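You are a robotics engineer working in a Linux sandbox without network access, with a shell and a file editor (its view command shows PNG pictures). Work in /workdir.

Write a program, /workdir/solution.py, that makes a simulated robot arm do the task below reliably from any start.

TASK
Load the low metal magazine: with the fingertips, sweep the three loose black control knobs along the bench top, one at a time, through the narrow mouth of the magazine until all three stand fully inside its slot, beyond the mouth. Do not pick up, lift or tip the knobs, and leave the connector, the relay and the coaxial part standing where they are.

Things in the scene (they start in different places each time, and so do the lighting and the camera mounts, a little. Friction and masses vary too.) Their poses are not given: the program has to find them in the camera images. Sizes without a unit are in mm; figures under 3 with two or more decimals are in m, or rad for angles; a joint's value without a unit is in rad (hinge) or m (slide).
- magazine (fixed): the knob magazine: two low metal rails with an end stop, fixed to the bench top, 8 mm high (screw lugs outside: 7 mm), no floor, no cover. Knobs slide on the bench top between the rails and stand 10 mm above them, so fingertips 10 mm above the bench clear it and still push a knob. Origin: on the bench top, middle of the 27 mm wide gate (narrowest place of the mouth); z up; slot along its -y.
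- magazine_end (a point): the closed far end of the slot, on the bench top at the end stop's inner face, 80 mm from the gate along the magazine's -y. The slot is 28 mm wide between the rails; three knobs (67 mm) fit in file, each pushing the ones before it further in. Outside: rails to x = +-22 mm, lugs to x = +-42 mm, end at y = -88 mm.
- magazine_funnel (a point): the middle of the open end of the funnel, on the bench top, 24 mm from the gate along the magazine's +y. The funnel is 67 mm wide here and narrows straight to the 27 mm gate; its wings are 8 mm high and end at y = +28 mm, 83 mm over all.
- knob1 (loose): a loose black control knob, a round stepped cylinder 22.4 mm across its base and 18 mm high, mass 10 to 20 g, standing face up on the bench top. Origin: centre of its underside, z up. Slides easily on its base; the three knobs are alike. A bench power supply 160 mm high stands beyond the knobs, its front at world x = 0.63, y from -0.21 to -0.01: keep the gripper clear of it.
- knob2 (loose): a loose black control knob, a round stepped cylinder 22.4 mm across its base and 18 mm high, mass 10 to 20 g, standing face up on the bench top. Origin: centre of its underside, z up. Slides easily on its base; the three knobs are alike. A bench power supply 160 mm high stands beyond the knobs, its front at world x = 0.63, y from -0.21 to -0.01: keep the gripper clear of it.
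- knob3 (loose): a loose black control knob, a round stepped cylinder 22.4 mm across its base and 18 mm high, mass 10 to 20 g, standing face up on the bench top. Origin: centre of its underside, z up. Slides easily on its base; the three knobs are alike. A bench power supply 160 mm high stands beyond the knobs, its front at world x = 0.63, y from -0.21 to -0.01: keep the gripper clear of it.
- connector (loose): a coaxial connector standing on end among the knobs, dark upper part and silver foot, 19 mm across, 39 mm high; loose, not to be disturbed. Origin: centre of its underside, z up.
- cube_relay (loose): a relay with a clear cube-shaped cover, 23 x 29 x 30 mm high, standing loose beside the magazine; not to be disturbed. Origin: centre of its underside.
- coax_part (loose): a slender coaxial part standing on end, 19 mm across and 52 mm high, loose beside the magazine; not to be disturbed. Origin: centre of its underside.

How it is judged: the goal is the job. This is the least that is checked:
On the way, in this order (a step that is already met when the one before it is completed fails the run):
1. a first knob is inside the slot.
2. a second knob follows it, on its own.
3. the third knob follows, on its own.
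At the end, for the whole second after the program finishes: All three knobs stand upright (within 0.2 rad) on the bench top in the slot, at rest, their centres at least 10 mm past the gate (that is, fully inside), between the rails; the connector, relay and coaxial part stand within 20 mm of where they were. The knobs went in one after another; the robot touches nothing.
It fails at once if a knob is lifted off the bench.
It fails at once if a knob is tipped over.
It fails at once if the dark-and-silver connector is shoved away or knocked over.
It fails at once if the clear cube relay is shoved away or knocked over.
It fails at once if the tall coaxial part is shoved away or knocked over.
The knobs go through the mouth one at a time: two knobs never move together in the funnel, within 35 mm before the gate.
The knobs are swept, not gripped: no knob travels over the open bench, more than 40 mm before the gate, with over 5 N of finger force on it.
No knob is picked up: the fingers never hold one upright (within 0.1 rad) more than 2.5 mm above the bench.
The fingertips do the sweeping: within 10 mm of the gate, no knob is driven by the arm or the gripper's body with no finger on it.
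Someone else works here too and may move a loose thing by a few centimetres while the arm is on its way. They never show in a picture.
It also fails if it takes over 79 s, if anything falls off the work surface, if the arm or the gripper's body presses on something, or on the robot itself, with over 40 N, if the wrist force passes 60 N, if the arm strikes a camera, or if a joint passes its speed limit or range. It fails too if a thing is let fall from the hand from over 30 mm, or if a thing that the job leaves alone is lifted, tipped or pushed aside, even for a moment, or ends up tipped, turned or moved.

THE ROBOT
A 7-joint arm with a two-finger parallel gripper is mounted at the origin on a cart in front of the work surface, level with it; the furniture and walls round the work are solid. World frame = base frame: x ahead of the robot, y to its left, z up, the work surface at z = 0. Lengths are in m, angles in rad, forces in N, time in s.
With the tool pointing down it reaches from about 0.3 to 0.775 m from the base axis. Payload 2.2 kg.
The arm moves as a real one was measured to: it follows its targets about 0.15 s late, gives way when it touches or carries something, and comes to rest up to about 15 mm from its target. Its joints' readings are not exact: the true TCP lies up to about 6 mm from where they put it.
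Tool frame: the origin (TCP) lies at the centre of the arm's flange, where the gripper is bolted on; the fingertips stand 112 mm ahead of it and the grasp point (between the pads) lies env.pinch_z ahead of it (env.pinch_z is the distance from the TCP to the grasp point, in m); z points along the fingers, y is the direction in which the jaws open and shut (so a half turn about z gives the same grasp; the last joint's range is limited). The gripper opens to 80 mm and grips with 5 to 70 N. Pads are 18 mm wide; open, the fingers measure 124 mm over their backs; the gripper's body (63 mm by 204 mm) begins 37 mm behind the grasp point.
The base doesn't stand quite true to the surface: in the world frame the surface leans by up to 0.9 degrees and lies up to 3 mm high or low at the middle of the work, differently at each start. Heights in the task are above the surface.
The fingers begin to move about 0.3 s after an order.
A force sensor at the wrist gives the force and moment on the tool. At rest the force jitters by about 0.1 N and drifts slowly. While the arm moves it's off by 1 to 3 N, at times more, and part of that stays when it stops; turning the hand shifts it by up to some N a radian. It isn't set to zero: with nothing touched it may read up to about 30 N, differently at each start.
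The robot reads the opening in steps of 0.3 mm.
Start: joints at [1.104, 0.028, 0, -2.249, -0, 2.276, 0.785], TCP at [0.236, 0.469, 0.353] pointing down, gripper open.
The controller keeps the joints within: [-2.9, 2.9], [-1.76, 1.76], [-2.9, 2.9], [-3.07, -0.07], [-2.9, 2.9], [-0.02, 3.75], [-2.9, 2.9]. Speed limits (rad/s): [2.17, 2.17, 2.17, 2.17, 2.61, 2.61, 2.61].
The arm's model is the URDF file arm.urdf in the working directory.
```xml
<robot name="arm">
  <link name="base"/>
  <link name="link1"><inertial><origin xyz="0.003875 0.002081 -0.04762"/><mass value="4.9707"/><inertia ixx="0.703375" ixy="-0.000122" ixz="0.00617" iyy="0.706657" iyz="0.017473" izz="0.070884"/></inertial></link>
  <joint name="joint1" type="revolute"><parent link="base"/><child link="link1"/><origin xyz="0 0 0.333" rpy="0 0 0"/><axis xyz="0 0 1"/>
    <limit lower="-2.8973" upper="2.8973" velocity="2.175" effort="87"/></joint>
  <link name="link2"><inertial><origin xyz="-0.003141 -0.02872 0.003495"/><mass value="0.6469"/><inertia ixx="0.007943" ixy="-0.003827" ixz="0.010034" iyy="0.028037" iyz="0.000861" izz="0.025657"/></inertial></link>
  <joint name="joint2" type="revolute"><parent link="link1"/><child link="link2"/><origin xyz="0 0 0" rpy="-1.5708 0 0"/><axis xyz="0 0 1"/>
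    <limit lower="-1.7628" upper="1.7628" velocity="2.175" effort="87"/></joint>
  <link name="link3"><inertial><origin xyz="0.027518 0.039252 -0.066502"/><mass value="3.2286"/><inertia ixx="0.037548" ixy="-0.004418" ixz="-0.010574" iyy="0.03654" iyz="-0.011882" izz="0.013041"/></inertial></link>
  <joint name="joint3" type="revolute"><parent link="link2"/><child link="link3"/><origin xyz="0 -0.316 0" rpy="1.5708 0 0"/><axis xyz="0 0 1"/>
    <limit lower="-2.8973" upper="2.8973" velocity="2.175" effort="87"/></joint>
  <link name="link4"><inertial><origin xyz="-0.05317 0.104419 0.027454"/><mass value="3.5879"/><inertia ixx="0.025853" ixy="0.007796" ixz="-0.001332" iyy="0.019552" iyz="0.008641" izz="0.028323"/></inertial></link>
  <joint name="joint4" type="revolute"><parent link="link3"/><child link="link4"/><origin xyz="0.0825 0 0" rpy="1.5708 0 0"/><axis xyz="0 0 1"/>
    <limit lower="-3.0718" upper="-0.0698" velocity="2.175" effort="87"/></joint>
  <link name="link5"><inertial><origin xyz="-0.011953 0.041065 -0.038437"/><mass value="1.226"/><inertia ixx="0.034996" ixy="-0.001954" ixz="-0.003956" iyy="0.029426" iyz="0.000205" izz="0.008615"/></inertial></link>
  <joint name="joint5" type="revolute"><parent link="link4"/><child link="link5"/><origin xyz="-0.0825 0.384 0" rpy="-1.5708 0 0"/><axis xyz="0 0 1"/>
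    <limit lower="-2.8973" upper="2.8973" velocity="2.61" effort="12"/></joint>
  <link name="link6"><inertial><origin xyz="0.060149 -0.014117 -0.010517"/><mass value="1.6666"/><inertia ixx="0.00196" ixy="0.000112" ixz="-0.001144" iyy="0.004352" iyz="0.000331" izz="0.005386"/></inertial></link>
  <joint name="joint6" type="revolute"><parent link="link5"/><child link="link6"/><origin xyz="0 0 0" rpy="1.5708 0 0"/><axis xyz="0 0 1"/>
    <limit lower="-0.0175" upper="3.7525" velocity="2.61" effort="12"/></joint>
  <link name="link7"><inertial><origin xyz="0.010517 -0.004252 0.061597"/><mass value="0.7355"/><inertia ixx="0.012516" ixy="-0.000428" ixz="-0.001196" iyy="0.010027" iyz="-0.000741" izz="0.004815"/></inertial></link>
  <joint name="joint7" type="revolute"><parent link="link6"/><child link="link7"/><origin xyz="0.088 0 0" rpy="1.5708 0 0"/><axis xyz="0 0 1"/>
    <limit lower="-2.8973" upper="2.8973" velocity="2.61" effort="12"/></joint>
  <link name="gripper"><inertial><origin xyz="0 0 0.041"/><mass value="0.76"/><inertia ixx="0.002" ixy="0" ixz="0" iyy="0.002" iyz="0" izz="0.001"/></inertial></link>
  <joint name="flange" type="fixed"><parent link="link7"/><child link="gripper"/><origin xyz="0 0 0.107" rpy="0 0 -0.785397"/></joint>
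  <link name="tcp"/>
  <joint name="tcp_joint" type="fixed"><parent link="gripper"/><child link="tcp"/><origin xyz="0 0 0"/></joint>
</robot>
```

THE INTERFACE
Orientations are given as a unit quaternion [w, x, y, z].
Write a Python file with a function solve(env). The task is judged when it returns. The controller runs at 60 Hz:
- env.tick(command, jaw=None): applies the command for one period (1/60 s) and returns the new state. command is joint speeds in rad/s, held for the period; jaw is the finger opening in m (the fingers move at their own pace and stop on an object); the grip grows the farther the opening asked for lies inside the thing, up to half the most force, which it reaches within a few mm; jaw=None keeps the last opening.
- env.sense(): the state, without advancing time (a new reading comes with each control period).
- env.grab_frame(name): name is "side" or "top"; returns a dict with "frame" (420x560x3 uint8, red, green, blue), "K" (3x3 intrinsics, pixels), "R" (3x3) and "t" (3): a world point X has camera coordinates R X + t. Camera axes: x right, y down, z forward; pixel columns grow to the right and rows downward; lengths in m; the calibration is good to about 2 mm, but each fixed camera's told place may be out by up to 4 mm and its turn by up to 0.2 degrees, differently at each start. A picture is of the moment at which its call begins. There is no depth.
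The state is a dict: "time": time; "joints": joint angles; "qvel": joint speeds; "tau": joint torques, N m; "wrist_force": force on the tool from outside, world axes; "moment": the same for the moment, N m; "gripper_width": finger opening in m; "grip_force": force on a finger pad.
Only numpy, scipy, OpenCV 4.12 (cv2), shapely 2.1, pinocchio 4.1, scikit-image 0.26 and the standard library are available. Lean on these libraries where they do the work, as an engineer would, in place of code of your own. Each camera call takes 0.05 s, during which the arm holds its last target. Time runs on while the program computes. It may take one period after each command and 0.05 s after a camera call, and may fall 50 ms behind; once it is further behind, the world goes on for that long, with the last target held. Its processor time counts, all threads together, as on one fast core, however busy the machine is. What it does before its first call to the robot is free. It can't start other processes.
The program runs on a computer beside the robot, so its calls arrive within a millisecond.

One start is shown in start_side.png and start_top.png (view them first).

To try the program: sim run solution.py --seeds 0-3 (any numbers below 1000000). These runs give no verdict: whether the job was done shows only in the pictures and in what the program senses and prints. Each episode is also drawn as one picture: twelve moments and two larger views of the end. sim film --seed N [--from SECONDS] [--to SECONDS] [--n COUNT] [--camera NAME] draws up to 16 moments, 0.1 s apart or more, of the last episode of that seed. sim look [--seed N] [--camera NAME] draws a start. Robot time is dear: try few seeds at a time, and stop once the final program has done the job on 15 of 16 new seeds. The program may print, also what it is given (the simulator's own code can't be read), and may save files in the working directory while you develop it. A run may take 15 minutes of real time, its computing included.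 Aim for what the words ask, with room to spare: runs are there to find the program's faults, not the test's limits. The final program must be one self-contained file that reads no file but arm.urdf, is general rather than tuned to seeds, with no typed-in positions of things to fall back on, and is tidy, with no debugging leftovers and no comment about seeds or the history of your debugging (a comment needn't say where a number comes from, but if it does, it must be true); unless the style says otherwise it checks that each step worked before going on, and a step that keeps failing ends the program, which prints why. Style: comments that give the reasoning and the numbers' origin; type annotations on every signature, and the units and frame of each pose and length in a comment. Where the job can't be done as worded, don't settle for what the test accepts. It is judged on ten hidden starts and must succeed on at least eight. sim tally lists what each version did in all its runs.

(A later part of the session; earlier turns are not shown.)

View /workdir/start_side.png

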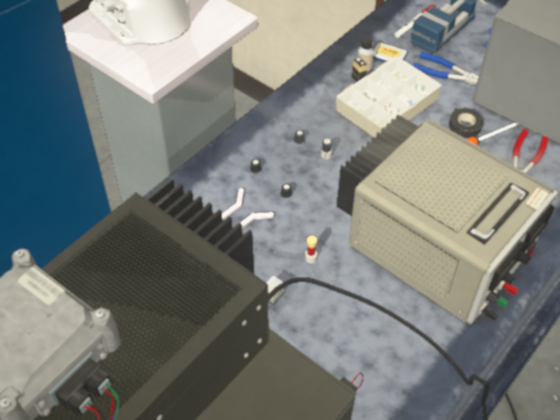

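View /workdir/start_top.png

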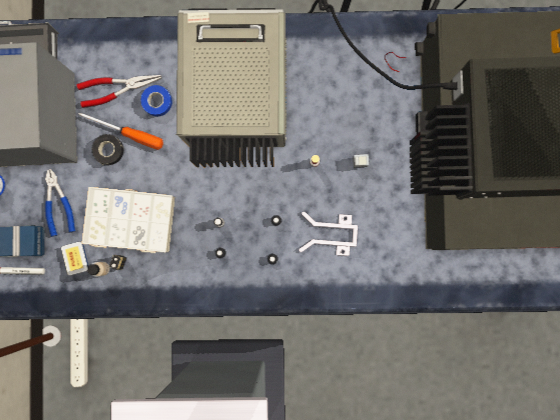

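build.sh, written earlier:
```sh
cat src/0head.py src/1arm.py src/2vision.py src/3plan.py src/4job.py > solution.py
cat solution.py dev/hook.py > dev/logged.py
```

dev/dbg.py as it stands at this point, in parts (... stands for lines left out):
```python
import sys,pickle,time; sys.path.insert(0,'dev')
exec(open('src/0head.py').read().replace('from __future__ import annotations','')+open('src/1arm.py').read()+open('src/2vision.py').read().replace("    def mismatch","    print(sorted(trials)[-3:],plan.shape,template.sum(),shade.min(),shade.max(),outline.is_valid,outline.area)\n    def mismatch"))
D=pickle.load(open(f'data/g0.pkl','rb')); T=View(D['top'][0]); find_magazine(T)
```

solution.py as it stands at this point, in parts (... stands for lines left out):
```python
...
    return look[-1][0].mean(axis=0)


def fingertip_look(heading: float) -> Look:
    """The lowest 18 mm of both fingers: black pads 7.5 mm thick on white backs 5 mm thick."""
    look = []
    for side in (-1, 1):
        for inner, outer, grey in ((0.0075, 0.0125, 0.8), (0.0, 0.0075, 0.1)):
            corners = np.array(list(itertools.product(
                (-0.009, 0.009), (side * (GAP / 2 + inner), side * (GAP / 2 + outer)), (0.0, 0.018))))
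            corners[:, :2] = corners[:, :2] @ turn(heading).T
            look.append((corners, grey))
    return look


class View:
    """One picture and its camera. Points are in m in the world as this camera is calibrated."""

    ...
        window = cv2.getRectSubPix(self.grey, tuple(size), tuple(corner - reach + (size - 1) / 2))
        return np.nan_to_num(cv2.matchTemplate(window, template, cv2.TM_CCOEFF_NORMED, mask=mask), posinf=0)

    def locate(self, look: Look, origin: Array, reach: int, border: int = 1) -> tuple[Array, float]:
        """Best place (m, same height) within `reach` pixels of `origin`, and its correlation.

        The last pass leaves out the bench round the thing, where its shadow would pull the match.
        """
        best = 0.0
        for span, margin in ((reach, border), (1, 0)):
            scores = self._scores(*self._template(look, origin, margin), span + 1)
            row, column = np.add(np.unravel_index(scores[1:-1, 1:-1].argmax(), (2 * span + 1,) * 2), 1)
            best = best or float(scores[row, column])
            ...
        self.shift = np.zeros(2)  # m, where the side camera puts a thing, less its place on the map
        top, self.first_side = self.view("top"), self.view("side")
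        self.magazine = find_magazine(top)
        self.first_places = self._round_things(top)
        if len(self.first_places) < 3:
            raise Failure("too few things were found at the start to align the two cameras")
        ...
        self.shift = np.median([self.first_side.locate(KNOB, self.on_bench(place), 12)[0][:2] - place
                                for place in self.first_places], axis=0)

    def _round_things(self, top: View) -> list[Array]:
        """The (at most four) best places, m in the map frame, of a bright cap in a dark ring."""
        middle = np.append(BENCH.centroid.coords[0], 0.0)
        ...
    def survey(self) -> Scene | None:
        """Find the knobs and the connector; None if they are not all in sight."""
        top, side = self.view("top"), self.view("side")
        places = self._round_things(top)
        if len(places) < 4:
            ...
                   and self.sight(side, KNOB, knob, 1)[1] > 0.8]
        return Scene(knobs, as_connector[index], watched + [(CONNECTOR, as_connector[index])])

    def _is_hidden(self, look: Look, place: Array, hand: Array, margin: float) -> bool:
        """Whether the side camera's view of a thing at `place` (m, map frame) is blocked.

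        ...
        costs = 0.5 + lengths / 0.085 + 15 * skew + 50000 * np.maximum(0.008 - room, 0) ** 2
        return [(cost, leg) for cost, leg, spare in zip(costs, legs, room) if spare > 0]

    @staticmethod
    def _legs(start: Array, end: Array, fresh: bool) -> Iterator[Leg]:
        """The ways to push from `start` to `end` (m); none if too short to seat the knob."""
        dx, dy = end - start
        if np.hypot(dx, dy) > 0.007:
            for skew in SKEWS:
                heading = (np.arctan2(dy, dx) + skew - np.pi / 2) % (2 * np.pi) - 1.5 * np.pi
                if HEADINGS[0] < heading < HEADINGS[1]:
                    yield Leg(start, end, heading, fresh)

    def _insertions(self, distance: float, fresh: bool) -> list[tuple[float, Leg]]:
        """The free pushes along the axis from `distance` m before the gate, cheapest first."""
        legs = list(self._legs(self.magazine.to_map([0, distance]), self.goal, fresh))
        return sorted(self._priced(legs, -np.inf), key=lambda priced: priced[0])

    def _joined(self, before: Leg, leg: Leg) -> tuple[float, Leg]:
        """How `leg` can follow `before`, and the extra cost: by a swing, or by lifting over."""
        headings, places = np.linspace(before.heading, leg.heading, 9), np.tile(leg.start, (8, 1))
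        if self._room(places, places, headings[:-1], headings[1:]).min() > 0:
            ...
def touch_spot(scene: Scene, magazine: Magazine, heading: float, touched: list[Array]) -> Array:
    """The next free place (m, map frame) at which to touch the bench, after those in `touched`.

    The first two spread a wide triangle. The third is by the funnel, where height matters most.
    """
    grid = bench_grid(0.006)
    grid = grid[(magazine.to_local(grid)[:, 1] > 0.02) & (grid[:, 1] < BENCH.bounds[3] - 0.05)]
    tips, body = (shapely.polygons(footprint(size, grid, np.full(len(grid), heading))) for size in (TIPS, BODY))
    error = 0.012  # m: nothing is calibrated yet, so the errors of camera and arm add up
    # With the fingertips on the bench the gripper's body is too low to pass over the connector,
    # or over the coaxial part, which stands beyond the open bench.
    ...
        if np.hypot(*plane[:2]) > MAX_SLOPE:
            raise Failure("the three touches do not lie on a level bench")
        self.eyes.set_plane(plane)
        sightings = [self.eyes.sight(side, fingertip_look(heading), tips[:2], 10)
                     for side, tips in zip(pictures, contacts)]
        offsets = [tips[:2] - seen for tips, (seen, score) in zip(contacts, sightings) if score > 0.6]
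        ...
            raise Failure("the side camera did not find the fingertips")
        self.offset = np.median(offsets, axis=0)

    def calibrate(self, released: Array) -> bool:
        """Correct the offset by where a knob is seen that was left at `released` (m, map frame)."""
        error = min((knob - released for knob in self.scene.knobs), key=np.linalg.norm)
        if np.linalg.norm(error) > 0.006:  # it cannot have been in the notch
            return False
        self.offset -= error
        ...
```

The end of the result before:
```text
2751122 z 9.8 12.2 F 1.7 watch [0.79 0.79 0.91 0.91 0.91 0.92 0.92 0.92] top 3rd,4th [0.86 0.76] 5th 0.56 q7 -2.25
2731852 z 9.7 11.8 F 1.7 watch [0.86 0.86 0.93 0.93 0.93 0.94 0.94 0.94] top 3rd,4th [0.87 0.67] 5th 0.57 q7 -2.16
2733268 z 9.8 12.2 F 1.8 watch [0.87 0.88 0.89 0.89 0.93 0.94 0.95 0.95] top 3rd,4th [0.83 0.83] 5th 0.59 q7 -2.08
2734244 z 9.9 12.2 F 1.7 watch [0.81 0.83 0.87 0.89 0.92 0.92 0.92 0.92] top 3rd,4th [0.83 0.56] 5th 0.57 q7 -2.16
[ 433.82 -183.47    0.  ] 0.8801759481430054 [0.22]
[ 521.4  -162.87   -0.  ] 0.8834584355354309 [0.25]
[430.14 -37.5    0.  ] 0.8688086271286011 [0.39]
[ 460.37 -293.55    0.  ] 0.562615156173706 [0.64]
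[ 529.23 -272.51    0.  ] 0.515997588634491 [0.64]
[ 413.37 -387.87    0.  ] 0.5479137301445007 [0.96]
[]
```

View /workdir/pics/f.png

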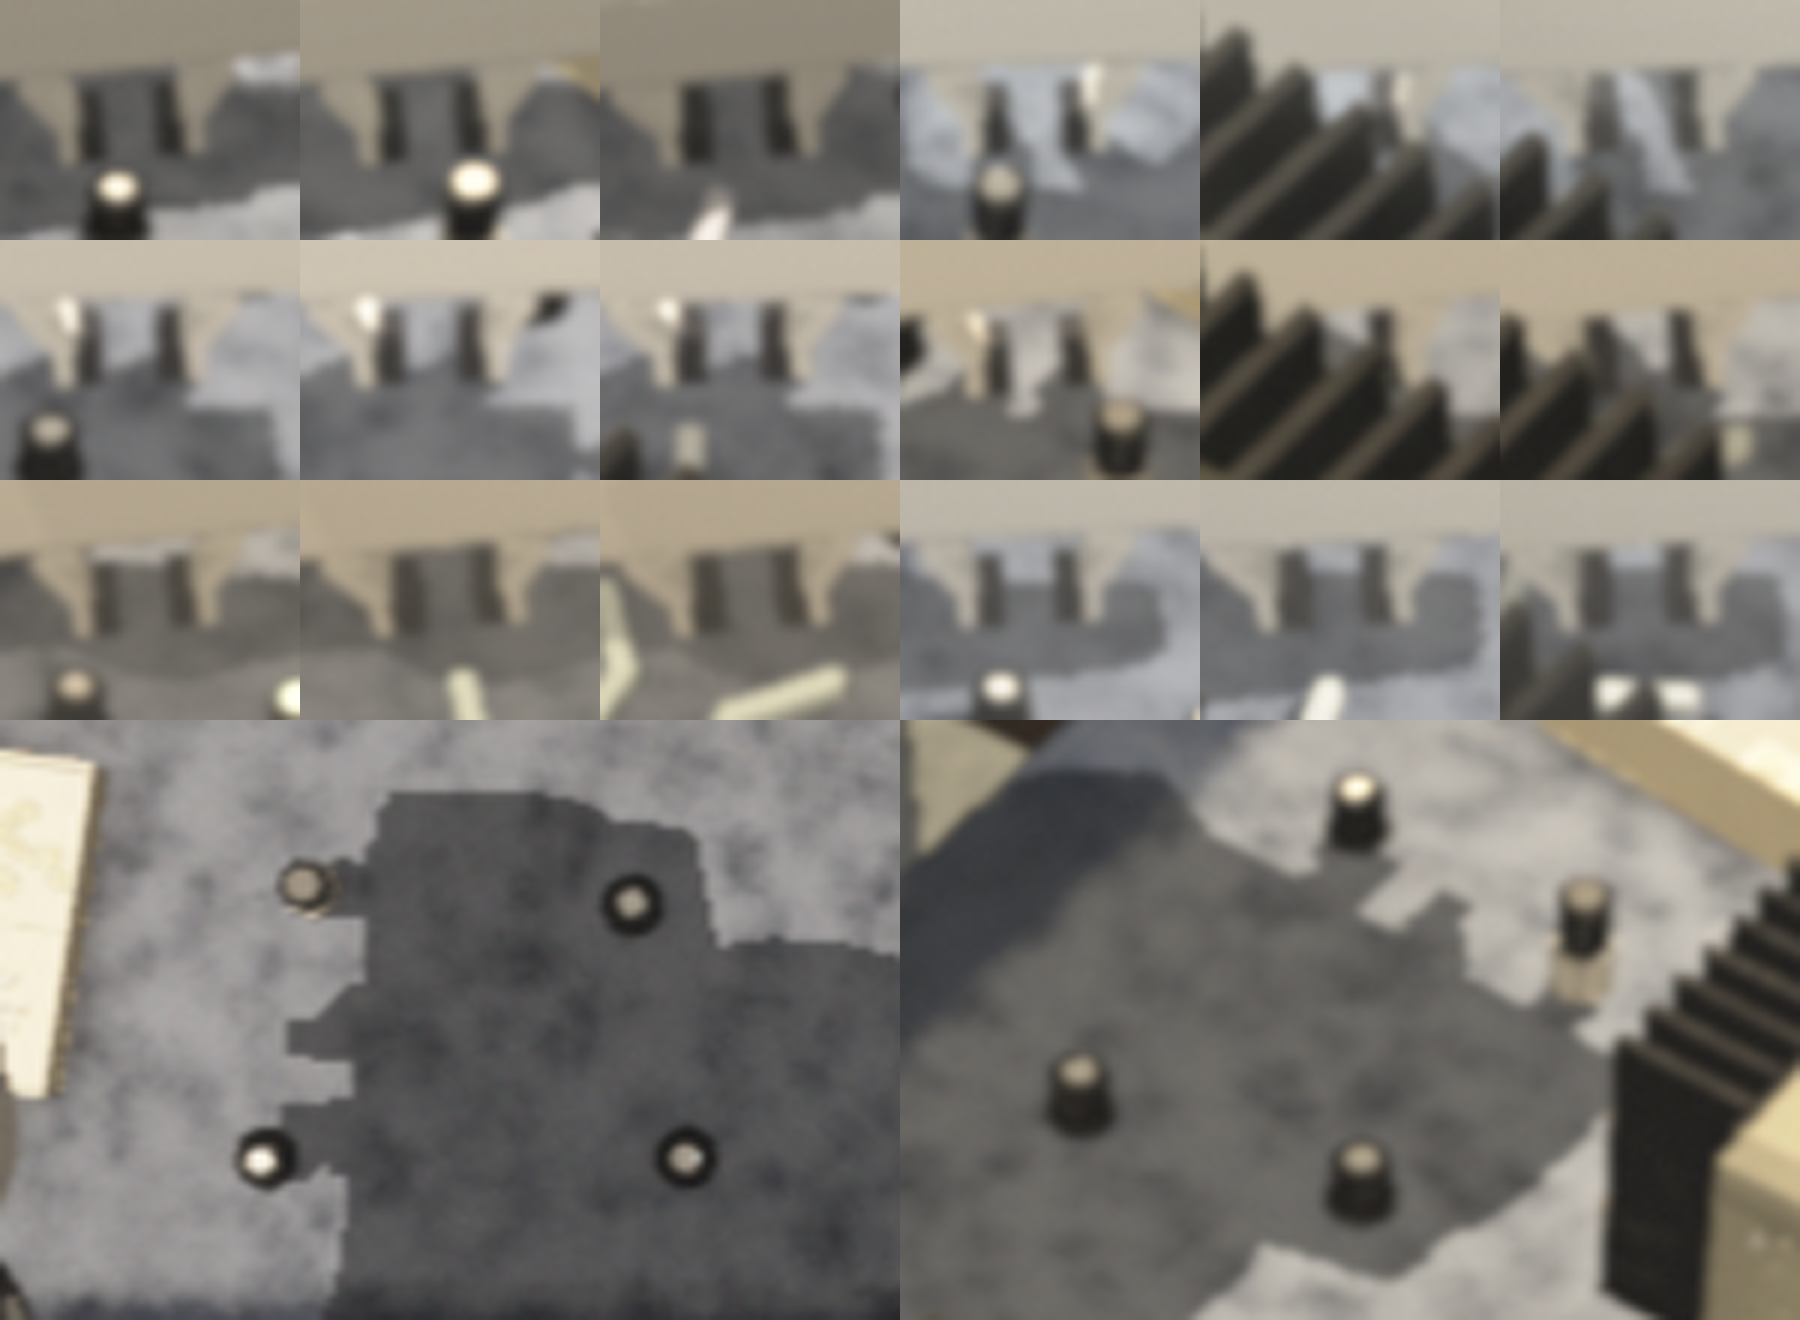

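```bash
cd /workdir; cat > dev/m4.py <<'E'
import pickle,sys,glob; sys.path.insert(0,'.')
from solution import *
np.set_printoptions(precision=1,suppress=True,linewidth=170)
truth={2751122:(2.9,2.6),2731852:(3.4,-1.2),2733268:(7.7,-2.2),2734244:(2.7,-.2),2555057:(2.3,-2),2549402:(7,-1.8),2553941:(-4.2,-4.9),2540940:(.3,-5.6),2316809:(-2.2,-3.8),2313068:(1.3,.5)}
D=[]
for fn,tr in truth.items():
    L=pickle.load(open(f'data/r{fn}.pkl','rb')); S=np.array(L['st']); z=(S[:,7]-np.c_[S[:,5:7],np.ones(len(S))]@L['plane'])
    for t,n,f in L['fr']:
        i=max(np.searchsorted(S[:,0],t+1e-4)-1,0)
        if n=='side' and abs(z[i])<.001 and S[i,6]>-.262: D.append((fn,View(f),S[i,5:8]+np.append(L['shift'],0),S[i,8],np.array(tr)))
def look(h,d,pad):
    def box(a,b,z0,z1,dd):
        c=np.array(list(itertools.product((-dd,dd),(a,b),(z0,z1)))); c[:,:2]=c[:,:2]@turn(h).T; return c
    l=[]
    for s in(-1,1): l+=[(box(s*GAP/2,s*(GAP/2+.013),0,.03,.009),.8),(box(s*GAP/2,s*(GAP/2+pad),0,.03,.009),.1)]
    return l+[(box(-.021,.021,.046,.047,d),.8)]
def ev(lk,pr=False):
    R=[]
    for fn,V,p,h,tr in D:
        q,s=V.locate(lk(h),p,10); e=((p-q)[:2]*1e3-tr)@turn(h); R.append((*e,s))
        if pr: print(fn,p[:2]*1e3,e,round(s,2))
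    R=np.array(R); return np.median(R[:,:2],0),R[:,:2].std(0),abs(R[:,:2]).max(0),np.round(100*R[:,2].mean()),np.round(100*R[:,2].min())
print('old',ev(fingertip_look))
for d in(.014,.016,.018,.02,.022):
  for pad in(.0075,): print(d,pad,ev(lambda h:look(h,d,pad)))
ev(lambda h:look(h,.018,.0075),True)
E
python3 dev/m4.py
```

```text
old (array([-1.1,  0.7]), array([1.7, 1.1]), array([5.6, 3. ]), np.float64(86.0), np.float64(74.0))
0.014 0.0075 (array([-1.5,  0.6]), array([2.3, 1.2]), array([8.3, 3.6]), np.float64(90.0), np.float64(79.0))
0.016 0.0075 (array([0.2, 0.7]), array([2.3, 1.2]), array([7. , 3.5]), np.float64(91.0), np.float64(81.0))
0.018 0.0075 (array([1.8, 0.7]), array([2.3, 1.1]), array([5.8, 3.4]), np.float64(91.0), np.float64(83.0))
0.02 0.0075 (array([3.6, 0.7]), array([2.5, 1.1]), array([5.8, 3.3]), np.float64(91.0), np.float64(84.0))
0.022 0.0075 (array([5.5, 0.7]), array([2.7, 1. ]), array([7.7, 3.2]), np.float64(91.0), np.float64(85.0))
2751122 [431.9 -20.3] [1.5 2.5] 0.91
2751122 [491.7 -20.2] [1.9 2.1] 0.91
2751122 [ 485.6 -230.6] [ 2.7 -0.2] 0.94
2731852 [435.4 -23.1] [-5.8  3.4] 0.83
2731852 [ 501.2 -263.2] [2.8 0.1] 0.91
2733268 [ 504.  -127.3] [-0.7  0.9] 0.9
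2733268 [ 438.3 -193. ] [-0.4  0.9] 0.9
2733268 [ 492. -241.] [ 1.1 -0. ] 0.92
2734244 [482.1 -15. ] [-2.9  2.4] 0.85
2555057 [427.9 -25.9] [-2.9  1.9] 0.92
2555057 [ 427.8 -229.8] [3.6 0.7] 0.93
2555057 [ 487.6 -230.1] [3.8 0.1] 0.93
2549402 [431.1 -20.7] [-1.6  2.2] 0.9
2549402 [ 431.1 -230.7] [0.9 0.5] 0.93
2549402 [ 490.8 -260.8] [ 2.  -0.6] 0.93
2553941 [464.9 -76.6] [1.3 1.6] 0.9
2553941 [ 476.8 -256.8] [ 1.6 -0.4] 0.91
2540940 [ 422.5 -138. ] [2.5 2.1] 0.92
2540940 [ 422.4 -258.3] [2.5 1.1] 0.92
2540940 [ 482.3 -252.3] [2.3 0.6] 0.94
2316809 [489.6 -77.9] [-2.   0.7] 0.89
2316809 [ 425.6 -246. ] [ 2.9 -0.6] 0.92
2316809 [ 497.4 -262.2] [ 3.  -1.3] 0.94
2313068 [477.5 -92.3] [1.8 1.6] 0.93
2313068 [ 429.6 -228.3] [2.6 0.4] 0.94
2313068 [ 477.3 -260.8] [ 3.1 -0.1] 0.94
```

```bash
cd /workdir; python3 - <<'E'
s=open('src/2vision.py').read()
a=s.index("def fingertip_look"); b=s.index("class View")
s=s[:a]+'''def fingertip_look(heading: float) -> Look:
    """The fingers facing `heading` (rad): black pads on white backs, under the body's white edge."""
    def block(half_depth: float, across: tuple[float, float], heights: tuple[float, float]) -> Array:
        corners = np.array(list(itertools.product((-half_depth, half_depth), across, heights)))
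        corners[:, :2] = corners[:, :2] @ turn(heading).T
        return corners

    fingers = [(block(0.009, (side * GAP / 2, side * (GAP / 2 + thickness)), (0.0, 0.030)), grey)
               for side in (-1, 1) for thickness, grey in ((0.013, 0.8), (0.0075, 0.1))]
    return fingers + [(block(0.015, (-0.021, 0.021), (0.046, 0.047)), 0.8)]


'''+s[b:]
a=s.index("    def _round_things"); b=s.index("    def sight")
s=s[:a]+'''    @staticmethod
    def _matches(top: View, look: Look) -> list[tuple[Array, float]]:
        """Every passable match on the open bench: origin (m, map frame, z = 0) and correlation."""
        middle = np.append(BENCH.centroid.coords[0], 0.0)
        return [top.locate(look, rough, 2) for rough in top.candidates(look, middle, 125, 0.45)
                if shapely.contains_xy(BENCH, *rough[:2])]  # 125 pixels reach the bench's ends

    def _knob_like(self, top: View) -> list[Array]:
        """Places (m, map frame) of bright caps in dark rings, best first; the connector may be one."""
        found = []
        for place, score in self._matches(top, KNOB):
            # Rails and shadows can correlate up to 0.65, but have no ring that is dark all round.
            ring = np.percentile(top.brightness(place + cylinder(0.0085, 0.018, 0.018)), 80)
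            found.append((score - ring / top.brightness(place + cap_of(KNOB)[None])[0], place[:2]))
        return [place for quality, place in sorted(found, key=lambda match: -match[0]) if quality > 0.1]

'''+s[b:]
s=s.replace("self.first_places = self._round_things(top)","self.first_places = self._knob_like(top)[:4]")
a=s.index("        places = self._round_things(top)"); b=s.index("    def _is_hidden")
s=s[:a]+'''        # From above the connector and a knob are alike; from the side its cap stands 21 mm higher.
        score, connector = max(((self.sight(side, CONNECTOR, place[:2], 2)[1], place[:2])
                                for place, _ in self._matches(top, CONNECTOR)),
                               key=lambda match: match[0], default=(0.0, None))
        if score < 0.7:
            return None
        knobs = [place for place in self._knob_like(top) if np.linalg.norm(place - connector) > KNOB_RADIUS][:3]
        if len(knobs) < 3:
            return None
        watched = [(KNOB, knob) for knob in knobs if self.sight(side, KNOB, knob, 1)[1] > 0.8]
        return Scene(knobs, connector, watched + [(CONNECTOR, connector)])

'''+s[b:]
s=s.replace("def locate(self, look: Look, origin: Array, reach: int, border: int = 1)","def locate(self, look: Look, origin: Array, reach: int)").replace("for span, margin in ((reach, border), (1, 0)):","for span, border in ((reach, 1), (1, 0)):").replace("self._template(look, origin, margin)","self._template(look, origin, border)")
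open('src/2vision.py','w').write(s)

s=open('src/3plan.py').read()
s=s.replace('''    grid = grid[(magazine.to_local(grid)[:, 1] > 0.02) & (grid[:, 1] < BENCH.bounds[3] - 0.05)]
''','''    grid = grid[(magazine.to_local(grid)[:, 1] > 0.02)
                & (grid[:, 1] > SIDE_HORIZON) & (grid[:, 1] < BENCH.bounds[3] - 0.05)]
''')
s=s.replace("    The first two spread a wide triangle.","    The hand faces `heading` (rad). The first two spread a wide triangle.\n   ").replace("\n    The third","\n    The third")
open('src/3plan.py','w').write(s)

s=open('src/4job.py').read()
a=s.index("        sightings = ["); b=s.index("    def calibrate")
s=s[:a]+'''        # The offset varies by about 3 mm over the bench: the last sighting, by the funnel, is best.
        for side, tips in zip(pictures[::-1], contacts[::-1]):
            seen, score = self.eyes.sight(side, fingertip_look(heading), tips[:2], 12)
            if score > 0.75:
                self.offset = tips[:2] - seen
                return
        raise Failure("the side camera did not find the fingertips")

'''+s[b:]
s=s.replace("> 0.006:  # it cannot have been in the notch","> GAP / 2:  # it cannot have been in the notch")
open('src/4job.py','w').write(s)
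E
sed -i 's/a\[3\]==10/a[3]==12/' dev/hook.py; sh dev/build.sh
cat > dev/replay.py <<'E'
import pickle,sys,glob,time; sys.path.insert(0,'.')
from solution import *
np.set_printoptions(precision=2,suppress=True,linewidth=170)
class E:
    def __init__(s,fr): s.fr=fr; s.i=0
    def grab_frame(s,n): s.i+=1; assert s.fr[s.i-1][1]==n; return s.fr[s.i-1][2]
for fn in sorted(glob.glob('data/r???????.pkl')):
    L=pickle.load(open(fn,'rb')); env=E(L['fr']); e=Eyes(env); out=[]; t=time.time(); C=[];K=[]
    for ev in L['ev']:
        if ev[0]=='survey':
            e.set_plane(ev[2]); env.i=ev[1]-2; sc=e.survey(); out.append(sc and len(sc.watched)); C.append(sc.connector*1e3)
            T,V=View(L['fr'][ev[1]-2][2]),View(L['fr'][ev[1]-1][2]); K.append(sorted([e.sight(V,CONNECTOR,p[:2],2)[1] for p,_ in e._matches(T,CONNECTOR)])[-2:]+[len(e._knob_like(T))])
    K=np.array(K); print(fn,out,np.mean(C,0),np.ptp(C,axis=0),K[:,1].min().round(2),K[:,0].max().round(2),K[:,2])
E
python3 dev/replay.py; cat solution.py
```

```text
data/r2313068.pkl [4, 4, 3, 2, 1] [504.92 -51.66] [0.02 0.02] 0.95 0.89 [4. 4. 4. 4. 4.]
data/r2316809.pkl [4, 3, 4, 3, 2, 1] [444.23 -45.37] [0.03 0.04] 0.83 0.74 [4. 4. 4. 4. 4. 4.]
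data/r2540940.pkl [4, 4, 3, 2, 1] [502.7  -40.96] [0.02 0.04] 0.93 0.77 [4. 4. 4. 4. 4.]
data/r2549402.pkl [4, 4, 3, 2, 1] [511.25 -55.83] [0.01 0.03] 0.89 0.75 [4. 4. 4. 4. 4.]
data/r2553941.pkl [4, 4, 4, 3, 2, 1] [436.19 -36.51] [0.01 0.01] 0.91 0.71 [4. 4. 4. 4. 4. 4.]
data/r2555057.pkl [4, 4, 4, 3, 2, 2] [504.24 -51.39] [0.02 0.02] 0.95 0.68 [4. 4. 4. 4. 4. 4.]
data/r2731852.pkl [4, 4, 3, 2, 1] [451.98 -75.43] [0.02 0.03] 0.92 0.71 [4. 4. 4. 4. 4.]
data/r2733268.pkl [4, 4, 3, 2, 1] [503.   -45.75] [0.03 0.03] 0.93 0.73 [4. 4. 4. 4. 4.]
"""Sweep three knobs, one at a time, into the magazine with the fingertips.

The jaws stay a little open, so the two fingertips form a notch (the cradle) in which a knob
centres itself while it is pushed. The gate leaves only 2.3 mm on each side of a knob, less than
the error of the cameras or of the arm, so both are first tied to the bench:
  * three touches give the bench's plane as the arm's joints report it;
  * the side camera sights the fingertips, which is good enough to catch a knob in the cradle;
  * the first knob is left before the funnel and measured from above. That gives the offset
    between the arm and the camera that measured the magazine, at the place where it matters.

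Units are m, rad, s and N. Two frames are used, both with the world's axes:
  arm frame  the world as the joint readings give it;
  map frame  the world as the top camera gives it, with heights taken from the bench top.
A hand pose is (x, y, z, heading): the point midway between the fingertips, and the direction
about z in which the cradle faces.
"""
from __future__ import annotations

import itertools
from collections import deque
from dataclasses import dataclass, replace
from typing import Any, Iterator

import cv2
import numpy as np
import pinocchio as pin
import shapely
from scipy.ndimage import map_coordinates
from scipy.optimize import minimize
from skimage.feature import peak_local_max

Array = np.ndarray
Frame = dict[str, Array]  # a picture with its calibration, as env.grab_frame returns it

cv2.setNumThreads(1)


class Failure(Exception):
    """A step did not work and cannot be made good; the message says why."""


def unit(angle: float) -> Array:
    """Horizontal unit vector at `angle` (rad) from the x axis."""
    return np.array([np.cos(angle), np.sin(angle)])


def turn(angle: float) -> Array:
    """2 x 2 rotation by `angle` (rad)."""
    return np.column_stack([unit(angle), unit(angle + np.pi / 2)])


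# ------------------------------------------------------------------------------------------ arm

DT = 1 / 60
TIP_AHEAD = 0.112  # m from the TCP to the fingertips, along the tool's z
# m between the pads. Measured with the jaws, a knob is 21 mm wide where it is pushed, so it rests
# on the two inner edges, about 48 degrees to either side, and is caught from up to 8 mm off centre.
GAP = 0.016
# The gripper's body overhangs the fingers by 102 mm and would pass only 5 mm above the coaxial
# part. Rolling the hand by 3 degrees lifts that end by 5 mm more; the other end still passes
# 12 mm above the connector.
ROLL = np.radians(3.0)
# Half sizes (m) along and across the heading; those that the task does not give are from pictures.
TIPS = np.array([0.0095, GAP / 2 + 0.013])     # the fingers as high up as a knob reaches
FINGERS = np.array([0.0105, GAP / 2 + 0.022])  # the fingers at their thickest
BODY = np.array([0.0315, 0.102])
WRIST = np.array([0.045, 0.045])

# The servo behaves as joint springs plus a spring at the TCP, with dry friction in the joints.
# The figures were fitted to a logged motion of this arm. Uncompensated, friction alone leaves
# the fingertips 5 mm off, more than they clear the rails by.
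SERVO_DELAY = 4                                                   # control periods
JOINT_STIFFNESS = np.diag([26.0, 15, 60, 27, 35, 24, 19])         # N m/rad
JOINT_DAMPING = np.diag([4.3, 4.7, 5.7, 5.9, 3.0, 1.7, 1.8])      # N m s/rad
TOOL_STIFFNESS = np.diag([705.0, 705, 705, 18, 18, 18])           # N/m and N m/rad
TOOL_DAMPING = np.diag([35.0, 35, 35, 2.7, 2.7, 2.7])             # N s/m and N m s/rad
JOINT_FRICTION = np.array([0.79, 1.08, 0.83, 0.83, 0.93, 0.99, 0.77])  # N m
JOINT_BIAS = np.array([-0.03, 0.71, -0.14, 0.02, -0.05, -0.11, -0.11])  # N m
# Feedback gains, tuned on that model with its friction varied by about a quarter.
CATCH_UP_RATE = 4.5    # 1/s, on the joint error
SPEED_GAIN = 0.6       # on the joint speed error
TRIM_RATE = 1.2        # 1/s, integral gain on the fingertips' error
CREEP_SPEED = 0.003    # rad/s over which the friction torque changes sign
MAX_JOINT_SPEED = 1.8  # rad/s, under the lowest limit of 2.17


def footprint(half_size: Array, centres: Array, headings: Array) -> Array:
    """Corners (m, shape N x 4 x 2) of rectangles that turn with the hand."""
    along, across = unit(headings).T[:, None], unit(headings + np.pi / 2).T[:, None]
    corners = half_size * np.array([(1, 1), (1, -1), (-1, -1), (-1, 1)])
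    return centres[:, None] + corners[:, :1] * along + corners[:, 1:] * across


def ramp(duration: float) -> Array:
    """Progress 0..1 of a minimum-jerk motion of `duration` s, one value per control period."""
    u = np.linspace(0, 1, max(int(duration / DT), 2) + 1)[1:]
    return u ** 3 * (10 - 15 * u + 6 * u ** 2)


def cruise(length: float, speed: float, blend: float = 0.3) -> Array:
    """Progress 0..1 over `length` m at `speed` m/s, with `blend` s to speed up and to stop."""
    rates = np.convolve(np.ones(max(int(length / speed / DT), 1)), np.hanning(int(blend / DT) + 2))
    return np.cumsum(rates) / rates.sum()


def between(start: Array, end: Array, progress: Array) -> Array:
    """Poses on the straight line from `start` to `end`, in their frame."""
    return start + np.outer(progress, end - start)


class Arm:
    """Makes the fingertips follow hand poses given in the arm frame."""

    def __init__(self, env: Any) -> None:
        self.env = env
        self.model = pin.buildModelFromUrdf("arm.urdf")
        self.data = self.model.createData()
        self.tcp = self.model.getFrameId("tcp")
        self.state = env.sense()
        self.target = self.state["joints"].copy()     # rad, the servo's joint target
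        self.wanted = deque([self.target.copy()] * (SERVO_DELAY + 3), SERVO_DELAY + 3)  # rad
        self.trim = np.zeros(6)                       # m and rad, arm frame: integrated error
        self.roll = 0.0                               # rad, eased in to ROLL
        self.pose = self.measured()                   # the last hand pose asked for

    def fingertips(self, joints: Array) -> tuple[Array, Array]:
        """Position (m) and rotation matrix of the fingertips in the arm frame."""
        pin.framesForwardKinematics(self.model, self.data, joints)
        tcp = self.data.oMf[self.tcp]
        return tcp.translation + TIP_AHEAD * tcp.rotation[:, 2], tcp.rotation.copy()

    def measured(self) -> Array:
        """The hand pose that the joints report. The cradle faces along the tool's -x."""
        tip, rotation = self.fingertips(self.state["joints"])
        return np.append(tip, np.arctan2(rotation[0, 0], -rotation[1, 0]) % (2 * np.pi) - 1.5 * np.pi)

    def _jacobian(self, joints: Array) -> Array:
        return pin.computeFrameJacobian(self.model, self.data, joints, self.tcp, pin.LOCAL_WORLD_ALIGNED)

    def _joint_step(self, joints: Array, twist: Array) -> Array:
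        """Joint change (rad) for a small fingertip motion (m, rad, arm frame).

        The spare freedom keeps joints 3 and 5 small. Neither can simply be held at zero: that
        is singular where joint 2 is near 0 or joint 6 near pi, and both occur over this bench.
        """
        lever = TIP_AHEAD * self.fingertips(joints)[1][:, 2]
        at_tcp = np.append(twist[:3] - np.cross(twist[3:], lever), twist[3:])
        left, gains, right = np.linalg.svd(self._jacobian(joints))
        change, spare = right[:6].T @ (left.T @ at_tcp / gains), right[6]
        twists = [2, 4]
        return change - spare * (spare[twists] @ (joints + change)[twists]) / (spare[twists] @ spare[twists])

    def _error(self, tip: Array, rotation: Array, joints: Array) -> Array:
        """Twist (m, rad, arm frame) that takes the fingertips at `joints` to (tip, rotation)."""
        tip_now, rotation_now = self.fingertips(joints)
        return np.append(tip - tip_now, pin.log3(rotation @ rotation_now.T))

    def step(self, pose: Array) -> None:
        """Spend one control period heading for `pose`."""
        self.roll = min(self.roll + 0.05 * DT, ROLL)
        rotation = pin.rpy.rpyToMatrix(np.pi - self.roll, 0.0, pose[3] + np.pi)
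        joints = self.wanted[-1]
        for _ in range(2):
            joints = joints + self._joint_step(joints, self._error(pose[:3], rotation, joints))
        speed = (joints - self.wanted[-1]) / DT
        acceleration = (joints - 2 * self.wanted[-1] + self.wanted[-2]) / DT ** 2
        due = self.wanted[-SERVO_DELAY - 1]  # where the arm should be by now
        self.trim += TRIM_RATE * DT * self._error(*self.fingertips(due), self.state["joints"])
        self.trim = np.clip(self.trim, -0.02, 0.02)
        self.wanted.append(joints)

        # Stretch the servo's springs by the torque that the motion takes, plus a pull on the error.
        behind = due - self.state["joints"]
        too_slow = (due - self.wanted[-SERVO_DELAY - 3]) / DT - self.state["qvel"]
        jacobian = self._jacobian(joints)
        damping = JOINT_DAMPING + jacobian.T @ TOOL_DAMPING @ jacobian
        torque = (pin.crba(self.model, self.data, joints) @ np.clip(acceleration, -6, 6)
                  + damping @ (speed + SPEED_GAIN * too_slow + CATCH_UP_RATE * behind)
                  + 0.95 * JOINT_FRICTION * np.tanh((speed + CATCH_UP_RATE * behind) / CREEP_SPEED)
                  - JOINT_BIAS)
        stretch = np.linalg.solve(JOINT_STIFFNESS + jacobian.T @ TOOL_STIFFNESS @ jacobian, torque)
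        command = (joints + stretch + self._joint_step(joints, self.trim) - self.target) / DT
        command /= max(1.0, np.abs(command).max() / MAX_JOINT_SPEED)
        self.state = self.env.tick(command, GAP)
        self.target += command * DT
        self.pose = np.array(pose)

    def hold(self, duration: float) -> None:
        """Stay at the last pose for `duration` s."""
        for _ in range(round(duration / DT)):
            self.step(self.pose)

    def follow(self, poses: Array, max_force: float = 15.0) -> bool:
        """Run through `poses`; stop and return False if the force changes by `max_force` N."""
        before = self.state["wrist_force"]
        for pose in poses:
            self.step(pose)
            if np.linalg.norm(self.state["wrist_force"] - before) > max_force:
                self.hold(0.1)
                return False
        return True


# --------------------------------------------------------------------------------------- vision

KNOB_RADIUS = 0.0112       # m, of the base
CONNECTOR_RADIUS = 0.0095  # m
RAIL_HEIGHT = 0.008        # m
# The open part of the bench (m, world), inside the equipment that stands round it in the pictures.
# Things are looked for here, and the fingers stay within it.
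BENCH = shapely.box(0.35, -0.44, 0.60, 0.03)
# The dark strip along the bench's near edge is a lip (8 mm high by touch) and ends at this x (m).
LIP = 0.39
# The equipment beyond the magazine hides the bench from the side camera below this y (m).
SIDE_HORIZON = -0.26

# A thing's look is a list of convex solids (corner points in m from its origin, grey level 0..1),
# painted in order. Sizes that the task does not give were measured in the pictures.
Look = list[tuple[Array, float]]
BENCH_GREY = 0.6


def cylinder(radius: float, bottom: float, top: float) -> Array:
    """Rim points of an upright cylinder about the origin; all in m."""
    rim = radius * unit(np.linspace(0, 2 * np.pi, 24, endpoint=False))
    return np.vstack([np.vstack([rim, np.full(24, z)]).T for z in (bottom, top)])


KNOB: Look = [(np.vstack([cylinder(KNOB_RADIUS, 0, 0), cylinder(0.007, 0.018, 0.018)]), 0.1),
              (cylinder(0.0055, 0.018, 0.018), 1.0)]
CONNECTOR: Look = [(cylinder(CONNECTOR_RADIUS, 0, 0.020), 0.5), (cylinder(0.0075, 0.020, 0.039), 0.1),
                   (cylinder(0.0063, 0.039, 0.039), 1.0)]


def cap_of(look: Look) -> Array:
    """Centre (m, from the thing's origin) of its bright cap, the solid that is painted last."""
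    return look[-1][0].mean(axis=0)


def fingertip_look(heading: float) -> Look:
    """The fingers facing `heading` (rad): black pads on white backs, under the body's white edge."""
    def block(half_depth: float, across: tuple[float, float], heights: tuple[float, float]) -> Array:
        corners = np.array(list(itertools.product((-half_depth, half_depth), across, heights)))
        corners[:, :2] = corners[:, :2] @ turn(heading).T
        return corners

    fingers = [(block(0.009, (side * GAP / 2, side * (GAP / 2 + thickness)), (0.0, 0.030)), grey)
               for side in (-1, 1) for thickness, grey in ((0.013, 0.8), (0.0075, 0.1))]
    return fingers + [(block(0.015, (-0.021, 0.021), (0.046, 0.047)), 0.8)]


class View:
    """One picture and its camera. Points are in m in the world as this camera is calibrated."""

    def __init__(self, frame: Frame) -> None:
        self.grey = frame["frame"].astype(np.float32).mean(axis=2)
        self.K, self.R, self.t = frame["K"], frame["R"], frame["t"]
        self.position = -self.R.T @ self.t

    def pixel(self, points: Array) -> Array:
        """(column, row) at which points appear."""
        scaled = (points @ self.R.T + self.t) @ self.K.T
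        return scaled[..., :2] / scaled[..., 2:]

    def point(self, pixel: Array, height: float) -> Array:
        """The point at z = `height` that appears at (column, row)."""
        ray = self.R.T @ np.linalg.solve(self.K, np.append(pixel, 1.0))
        return self.position + ray * (height - self.position[2]) / ray[2]

    def brightness(self, points: Array) -> Array:
        """Grey levels at which points appear."""
        return map_coordinates(self.grey, np.moveaxis(self.pixel(points), -1, 0)[::-1], order=1)

    def _template(self, look: Look, origin: Array, border: int) -> tuple[Array, Array, Array]:
        """Draw a thing at `origin`: picture, mask with `border` pixels of bench, corner pixel."""
        fine = 6  # drawn six times larger, so that edges fall between pixels
        outlines = [self.pixel(corners + origin) for corners, _ in look]
        corner = np.floor(np.vstack(outlines).min(axis=0)).astype(int) - 3
        width, height = np.ceil(np.vstack(outlines).max(axis=0)).astype(int) + 4 - corner
< truncated lines 288-636 >
...- last.heading), head + [last])
                           for head_cost, head in heads for last_cost, last in insertions]

        # Testing the turns is slow, so routes are taken in order until none can be cheaper.
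        best_cost, best = np.inf, None
        for cost, legs in sorted(routes, key=lambda route: route[0])[:600]:
            if cost >= best_cost:
                break
            extras, followers = zip(*itertools.starmap(self._joined, itertools.pairwise(legs)))
            if cost + sum(extras) < best_cost:
                best_cost, best = cost + sum(extras), [legs[0], *followers]
        return best


def touch_spot(scene: Scene, magazine: Magazine, heading: float, touched: list[Array]) -> Array:
    """The next free place (m, map frame) at which to touch the bench, after those in `touched`.

    The hand faces `heading` (rad). The first two spread a wide triangle.
    The third is by the funnel, where height matters most.
    """
    grid = bench_grid(0.006)
    grid = grid[(magazine.to_local(grid)[:, 1] > 0.02)
                & (grid[:, 1] > SIDE_HORIZON) & (grid[:, 1] < BENCH.bounds[3] - 0.05)]
    tips, body = (shapely.polygons(footprint(size, grid, np.full(len(grid), heading))) for size in (TIPS, BODY))
    error = 0.012  # m: nothing is calibrated yet, so the errors of camera and arm add up
    # With the fingertips on the bench the gripper's body is too low to pass over the connector,
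    # or over the coaxial part, which stands beyond the open bench.
    grid = grid[(shapely.distance(tips, shapely.MultiPoint(scene.knobs)) > KNOB_RADIUS + error)
                & (shapely.distance(tips, shapely.transform(magazine_outline(), magazine.to_map)) > error)
                & (shapely.distance(body, shapely.Point(scene.connector)) > CONNECTOR_RADIUS + error)
                & (shapely.bounds(body)[:, 2] < BENCH.bounds[2])]
    near = grid[np.linalg.norm(grid - magazine.gate, axis=1).argmin()]
    if not touched:
        return grid[np.linalg.norm(grid - near, axis=1).argmax()]
    if len(touched) == 1:
        return grid[np.abs((grid - near) @ turn(np.pi / 2) @ (touched[0] - near)).argmax()]
    return near


# -------------------------------------------------------------------------------------- the job

PUSH_HEIGHT = 0.0105   # m, the fingers' lowest corner above the bench: 2.5 mm over the rails
HOVER_HEIGHT = 0.062   # m, fingertips clear of the connector while the bench's height is unknown
TRAVEL_HEIGHT = 0.135  # m, the gripper's body 20 mm above the power supply
# Hand pose (arm frame) beside the open bench, from which the arm hides none of it.
LOOKOUT = np.array([0.45, 0.05, TRAVEL_HEIGHT, -np.pi / 2])
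# Depth (m past the gate) for the first, second and third knob. They just miss each other, and the
# first stays 4 mm short of the end stop, so that no knob is ever squeezed.
DEPTHS = (0.0645, 0.0415, 0.0185)
SWEEP_SPEED = 0.085    # m/s; stopping takes 0.3 s, gentle enough that the knob does not coast on
INSERT_SPEED = 0.05    # m/s
TOUCH_SPEED = 0.015    # m/s; meeting the bench at this speed gives about 9 N
JAM_FORCE = 7.0        # N; a knob slides with 0.1 N, and motion upsets the sensor by up to 3 N
BENCH_ERROR = 0.012    # m that the bench can be off z = 0: 3 mm height, 3 lean, 6 the joints
MAX_SLOPE = 0.035      # of the bench in the arm frame: 0.9 degrees of lean, and the arm's own error
MAX_SETBACKS = 5       # steps that may be done again before the program gives up
TIME_LIMIT = 79.0      # s


class Job:
    def __init__(self, env: Any) -> None:
        self.eyes = Eyes(env)
        self.magazine = self.eyes.magazine
        self.arm = Arm(env)
        self.offset = np.zeros(2)  # m, arm frame less map frame
        self.calibrated = False    # whether the offset has been measured on a knob, from above
        self.scene: Scene | None = None
        self.setbacks = 0

    # Motions

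    def glide(self, pose: Array, max_force: float = 20.0) -> bool:
        """Move straight to a hand pose (arm frame); False if something is in the way."""
        change = pose - self.arm.pose
        duration = max(0.3 + 1.6 * np.sqrt(np.linalg.norm(change[:3])),
                       0.35 + 1.2 * abs(change[3]) + 2.0 * np.linalg.norm(change[:2]))
        return self.arm.follow(between(self.arm.pose, pose, ramp(duration)), max_force)

    def travel(self, pose: Array, height: float) -> None:
        """Rise to z = `height` (m), then cross to above `pose`; arm frame."""
        for waypoint in (self.arm.pose.copy(), pose.copy()):
            waypoint[2] = max(height, waypoint[2])
            if np.abs(waypoint - self.arm.pose).max() > 1e-4 and not self.glide(waypoint):
                raise Failure("the hand met something in what should be free space")

    def behind(self, knob: Array, heading: float, height: float = PUSH_HEIGHT) -> Array:
        """Hand pose (arm frame, `height` m over the bench) that cradles a knob (m, map frame)."""
        x, y, z = self.eyes.on_bench(knob + self.offset - SEAT * unit(heading))
        return np.array([x, y, z + height, heading])

    def push(self, knob: Array, heading: float, speed: float) -> bool:
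        """Push the knob straight to `knob` (m, map frame) at `speed` m/s; False if it jams."""
        end = self.behind(knob, heading)
        progress = cruise(np.linalg.norm((end - self.arm.pose)[:3]), speed)
        return self.arm.follow(between(self.arm.pose, end, progress), JAM_FORCE)

    def swing(self, knob: Array, heading: float) -> bool:
        """Turn the cradle round the knob at `knob` (m, map frame); False if it jams."""
        change = heading - self.arm.pose[3]
        headings = self.arm.pose[3] + change * ramp(0.35 + 1.3 * abs(change))
        return abs(change) < 1e-6 or self.arm.follow([self.behind(knob, h) for h in headings], JAM_FORCE)

    def let_go(self) -> Array:
        """Back 4 mm off the knob, so that the rising fingers cannot drag it up.

        Returns where (m, map frame) the knob should stand, if it was in the cradle.
        """
        self.arm.hold(0.1)
        hand = self.arm.measured()
        self.glide(self.arm.pose - np.append(0.004 * unit(hand[3]), [0, 0]))
        return hand[:2] + SEAT * unit(hand[3]) - self.offset

    # Measurements

    def survey(self) -> None:
        """Take the arm out of the cameras' way and find the loose things."""
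        for aside in (0.0, 0.08, 0.16):  # m; moving on shifts the arm's shadow
            self.travel(LOOKOUT + (0, aside, 0, 0), TRAVEL_HEIGHT)
            self.arm.hold(0.15)
            scene = self.eyes.survey()
            if scene is not None:
                # If nothing has moved, any alarm was a trick of the shadows and would only recur.
                self.scene = replace(scene, watched=[]) if scene.is_like(self.scene) else scene
                return
        raise Failure("three knobs and the connector cannot all be seen")

    def touch(self, spot: Array, heading: float, ceiling: float) -> Array | None:
        """Lower the fingertips on to the bench at `spot` (m), slowly below z = `ceiling` (m).

        Returns where they met it (m, arm frame), or None if the scene has changed or they met
        something higher.
        """
        self.travel(np.array([*spot, HOVER_HEIGHT, heading]), HOVER_HEIGHT)
        if self.eyes.has_changed(self.scene, self.arm.pose):
            return None
        if not self.glide(np.array([*spot, ceiling, heading]), JAM_FORCE):
            return None
        bottom = np.array([*spot, -BENCH_ERROR - 0.003, heading])
        if self.arm.follow(between(self.arm.pose, bottom, cruise(ceiling - bottom[2], TOUCH_SPEED)), 4.0):
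            raise Failure("the fingertips did not find the bench")
        contact = self.arm.measured()[:3]
        return contact if contact[2] < BENCH_ERROR else None

    def feel_bench(self) -> None:
        """Measure the bench's plane by touch, and a first offset from the touching fingertips."""
        # Facing the side camera, the two fingertips make a plain, symmetrical pattern.
        dx, dy = self.eyes.first_side.position[:2] - BENCH.centroid.coords[0]
        heading = np.arctan2(dy, dx)
        contacts: list[Array] = []  # m, arm frame
        pictures = []
        while len(contacts) < 3:
            spot = touch_spot(self.scene, self.magazine, heading, [contact[:2] for contact in contacts])
            ceiling = BENCH_ERROR
            if contacts:
                ceiling = contacts[-1][2] + MAX_SLOPE * np.linalg.norm(spot - contacts[-1][:2])
            contact = self.touch(spot, heading, ceiling + 0.002)
            if contact is None:
                self.note_setback("things were not as seen where the bench was to be touched")
                self.survey()
                continue
            contacts.append(contact)
            pictures.append(self.eyes.view("side"))
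        points = np.array(contacts)
        plane = np.linalg.solve(np.column_stack([points[:, :2], np.ones(3)]), points[:, 2])
        self.glide(self.arm.pose + (0, 0, 0.005, 0), np.inf)  # off the bench while the program thinks
        if np.hypot(*plane[:2]) > MAX_SLOPE:
            raise Failure("the three touches do not lie on a level bench")
        self.eyes.set_plane(plane)
        # The offset varies by about 3 mm over the bench: the last sighting, by the funnel, is best.
        for side, tips in zip(pictures[::-1], contacts[::-1]):
            seen, score = self.eyes.sight(side, fingertip_look(heading), tips[:2], 12)
            if score > 0.75:
                self.offset = tips[:2] - seen
                return
        raise Failure("the side camera did not find the fingertips")

    def calibrate(self, released: Array) -> bool:
        """Correct the offset by where a knob is seen that was left at `released` (m, map frame)."""
        error = min((knob - released for knob in self.scene.knobs), key=np.linalg.norm)
        if np.linalg.norm(error) > GAP / 2:  # it cannot have been in the notch
            return False
        self.offset -= error
        self.calibrated = True
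        return True

    # Strokes

    def loose_knobs(self) -> list[Array]:
        """Centres (m, map frame) of the knobs that are not yet in the slot, nearest first."""
        loose = [knob for knob in self.scene.knobs if not self.magazine.holds(knob)]
        return sorted(loose, key=lambda knob: np.linalg.norm(knob - self.magazine.gate))

    def choose(self) -> list[Leg]:
        """The way into the slot for the nearest knob that has one."""
        loose = self.loose_knobs()
        # The margin (m) round tall things shrinks, if it must, to the arm's own error.
        for margin, knob in itertools.product((0.010, 0.006), loose):
            tall = shapely.transform(TALL.buffer(margin, 3), lambda xy: xy - self.offset)
            planner = Planner(self.scene, knob, self.magazine, DEPTHS[3 - len(loose)], tall)
            legs = (planner.straight_in() if self.calibrated else None) or planner.route()
            if legs:
                return legs
        raise Failure("no knob has a free way into the magazine")

    def come_down(self, leg: Leg) -> bool:
        """Take the leg's knob into the cradle; False if things are not as they were seen."""
        start = leg.start - LEAD_IN * unit(leg.heading)
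        self.travel(self.behind(start, leg.heading), TRAVEL_HEIGHT)
        # The second look is from just above the knobs. The descent overshoots by about 1 mm.
        for height in (0.030, PUSH_HEIGHT + 0.001):
            if self.eyes.has_changed(self.scene, self.arm.pose):
                return False
            if not self.glide(self.behind(start, leg.heading, height), JAM_FORCE):
                return False
        self.scene.watched = [(look, place) for look, place in self.scene.watched
                              if np.linalg.norm(place - leg.start) > KNOB_RADIUS]
        # Meet the knob squarely, so that it is in the notch before any skewed travel begins.
        return self.push(leg.start, leg.heading, INSERT_SPEED)

    def stroke(self) -> tuple[str | None, Array | None]:
        """Sweep one knob to the magazine's axis and, once the offset is sure, on into the slot.

        Returns what went wrong, if anything, and where (m, map frame) the cradle let the knob go
        if that is short of its place in the slot.
        """
        legs = self.choose()
        for leg in legs:
            inserting = leg is legs[-1]
            if inserting and not self.calibrated:
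                return None, self.let_go()
            if leg.fresh and leg is not legs[0]:
                self.let_go()
            if not (self.come_down(leg) if leg.fresh else self.swing(leg.start, leg.heading)):
                self.let_go()
                return "things were not as seen when the fingers came to a knob", None
            if inserting:
                self.arm.hold(0.1)
                if self.eyes.has_lost(leg.start, self.arm.pose):
                    self.let_go()
                    return "the knob was not seen in the cradle", None
            if not self.push(leg.end, leg.heading, INSERT_SPEED if inserting else SWEEP_SPEED):
                return "the fingers met resistance", self.let_go()
        self.let_go()
        return None, None

    def note_setback(self, trouble: str) -> None:
        """Report a step that has to be done again, and give up if that keeps happening."""
        self.setbacks += 1
        if self.setbacks > MAX_SETBACKS:
            raise Failure(f"{self.setbacks} steps went wrong; in the last, {trouble}")
        print(f"{self.arm.state['time']:.1f} s: {trouble}; looking again.")

    def run(self) -> None:
        self.survey()
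        self.feel_bench()
        while outside := len(self.loose_knobs()):
            if self.arm.state["time"] > TIME_LIMIT - 7:  # s that the shortest stroke takes
                raise Failure(f"out of time with {outside} knob(s) outside")
            trouble, released = self.stroke()
            self.survey()
            if released is not None and not self.calibrate(released):
                trouble = "the knob was not found where the cradle had left it"
            elif released is None and len(self.loose_knobs()) >= outside:
                trouble = trouble or "the knob did not end up in the slot"
            if trouble:
                self.note_setback(trouble)
        places = sorted((self.magazine.to_local(knob) * 1e3 for knob in self.scene.knobs), key=lambda p: p[1])
        print("Loaded. Knobs in the magazine's frame (mm):", *(f"({x:.1f}, {y:.1f})" for x, y in places))


def solve(env: Any) -> None:
    try:
        Job(env).run()
    except Failure as failure:
        print(f"Stopped: {failure}.")
Traceback (most recent call last):
  File "/workdir/dev/replay.py", line 11, in <module>
    e.set_plane(ev[2]); env.i=ev[1]-2; sc=e.survey(); out.append(sc and len(sc.watched)); C.append(sc.connector*1e3)
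                                                                                                   ^^^^^^^^^^^^
AttributeError: 'NoneType' object has no attribute 'connector'
```

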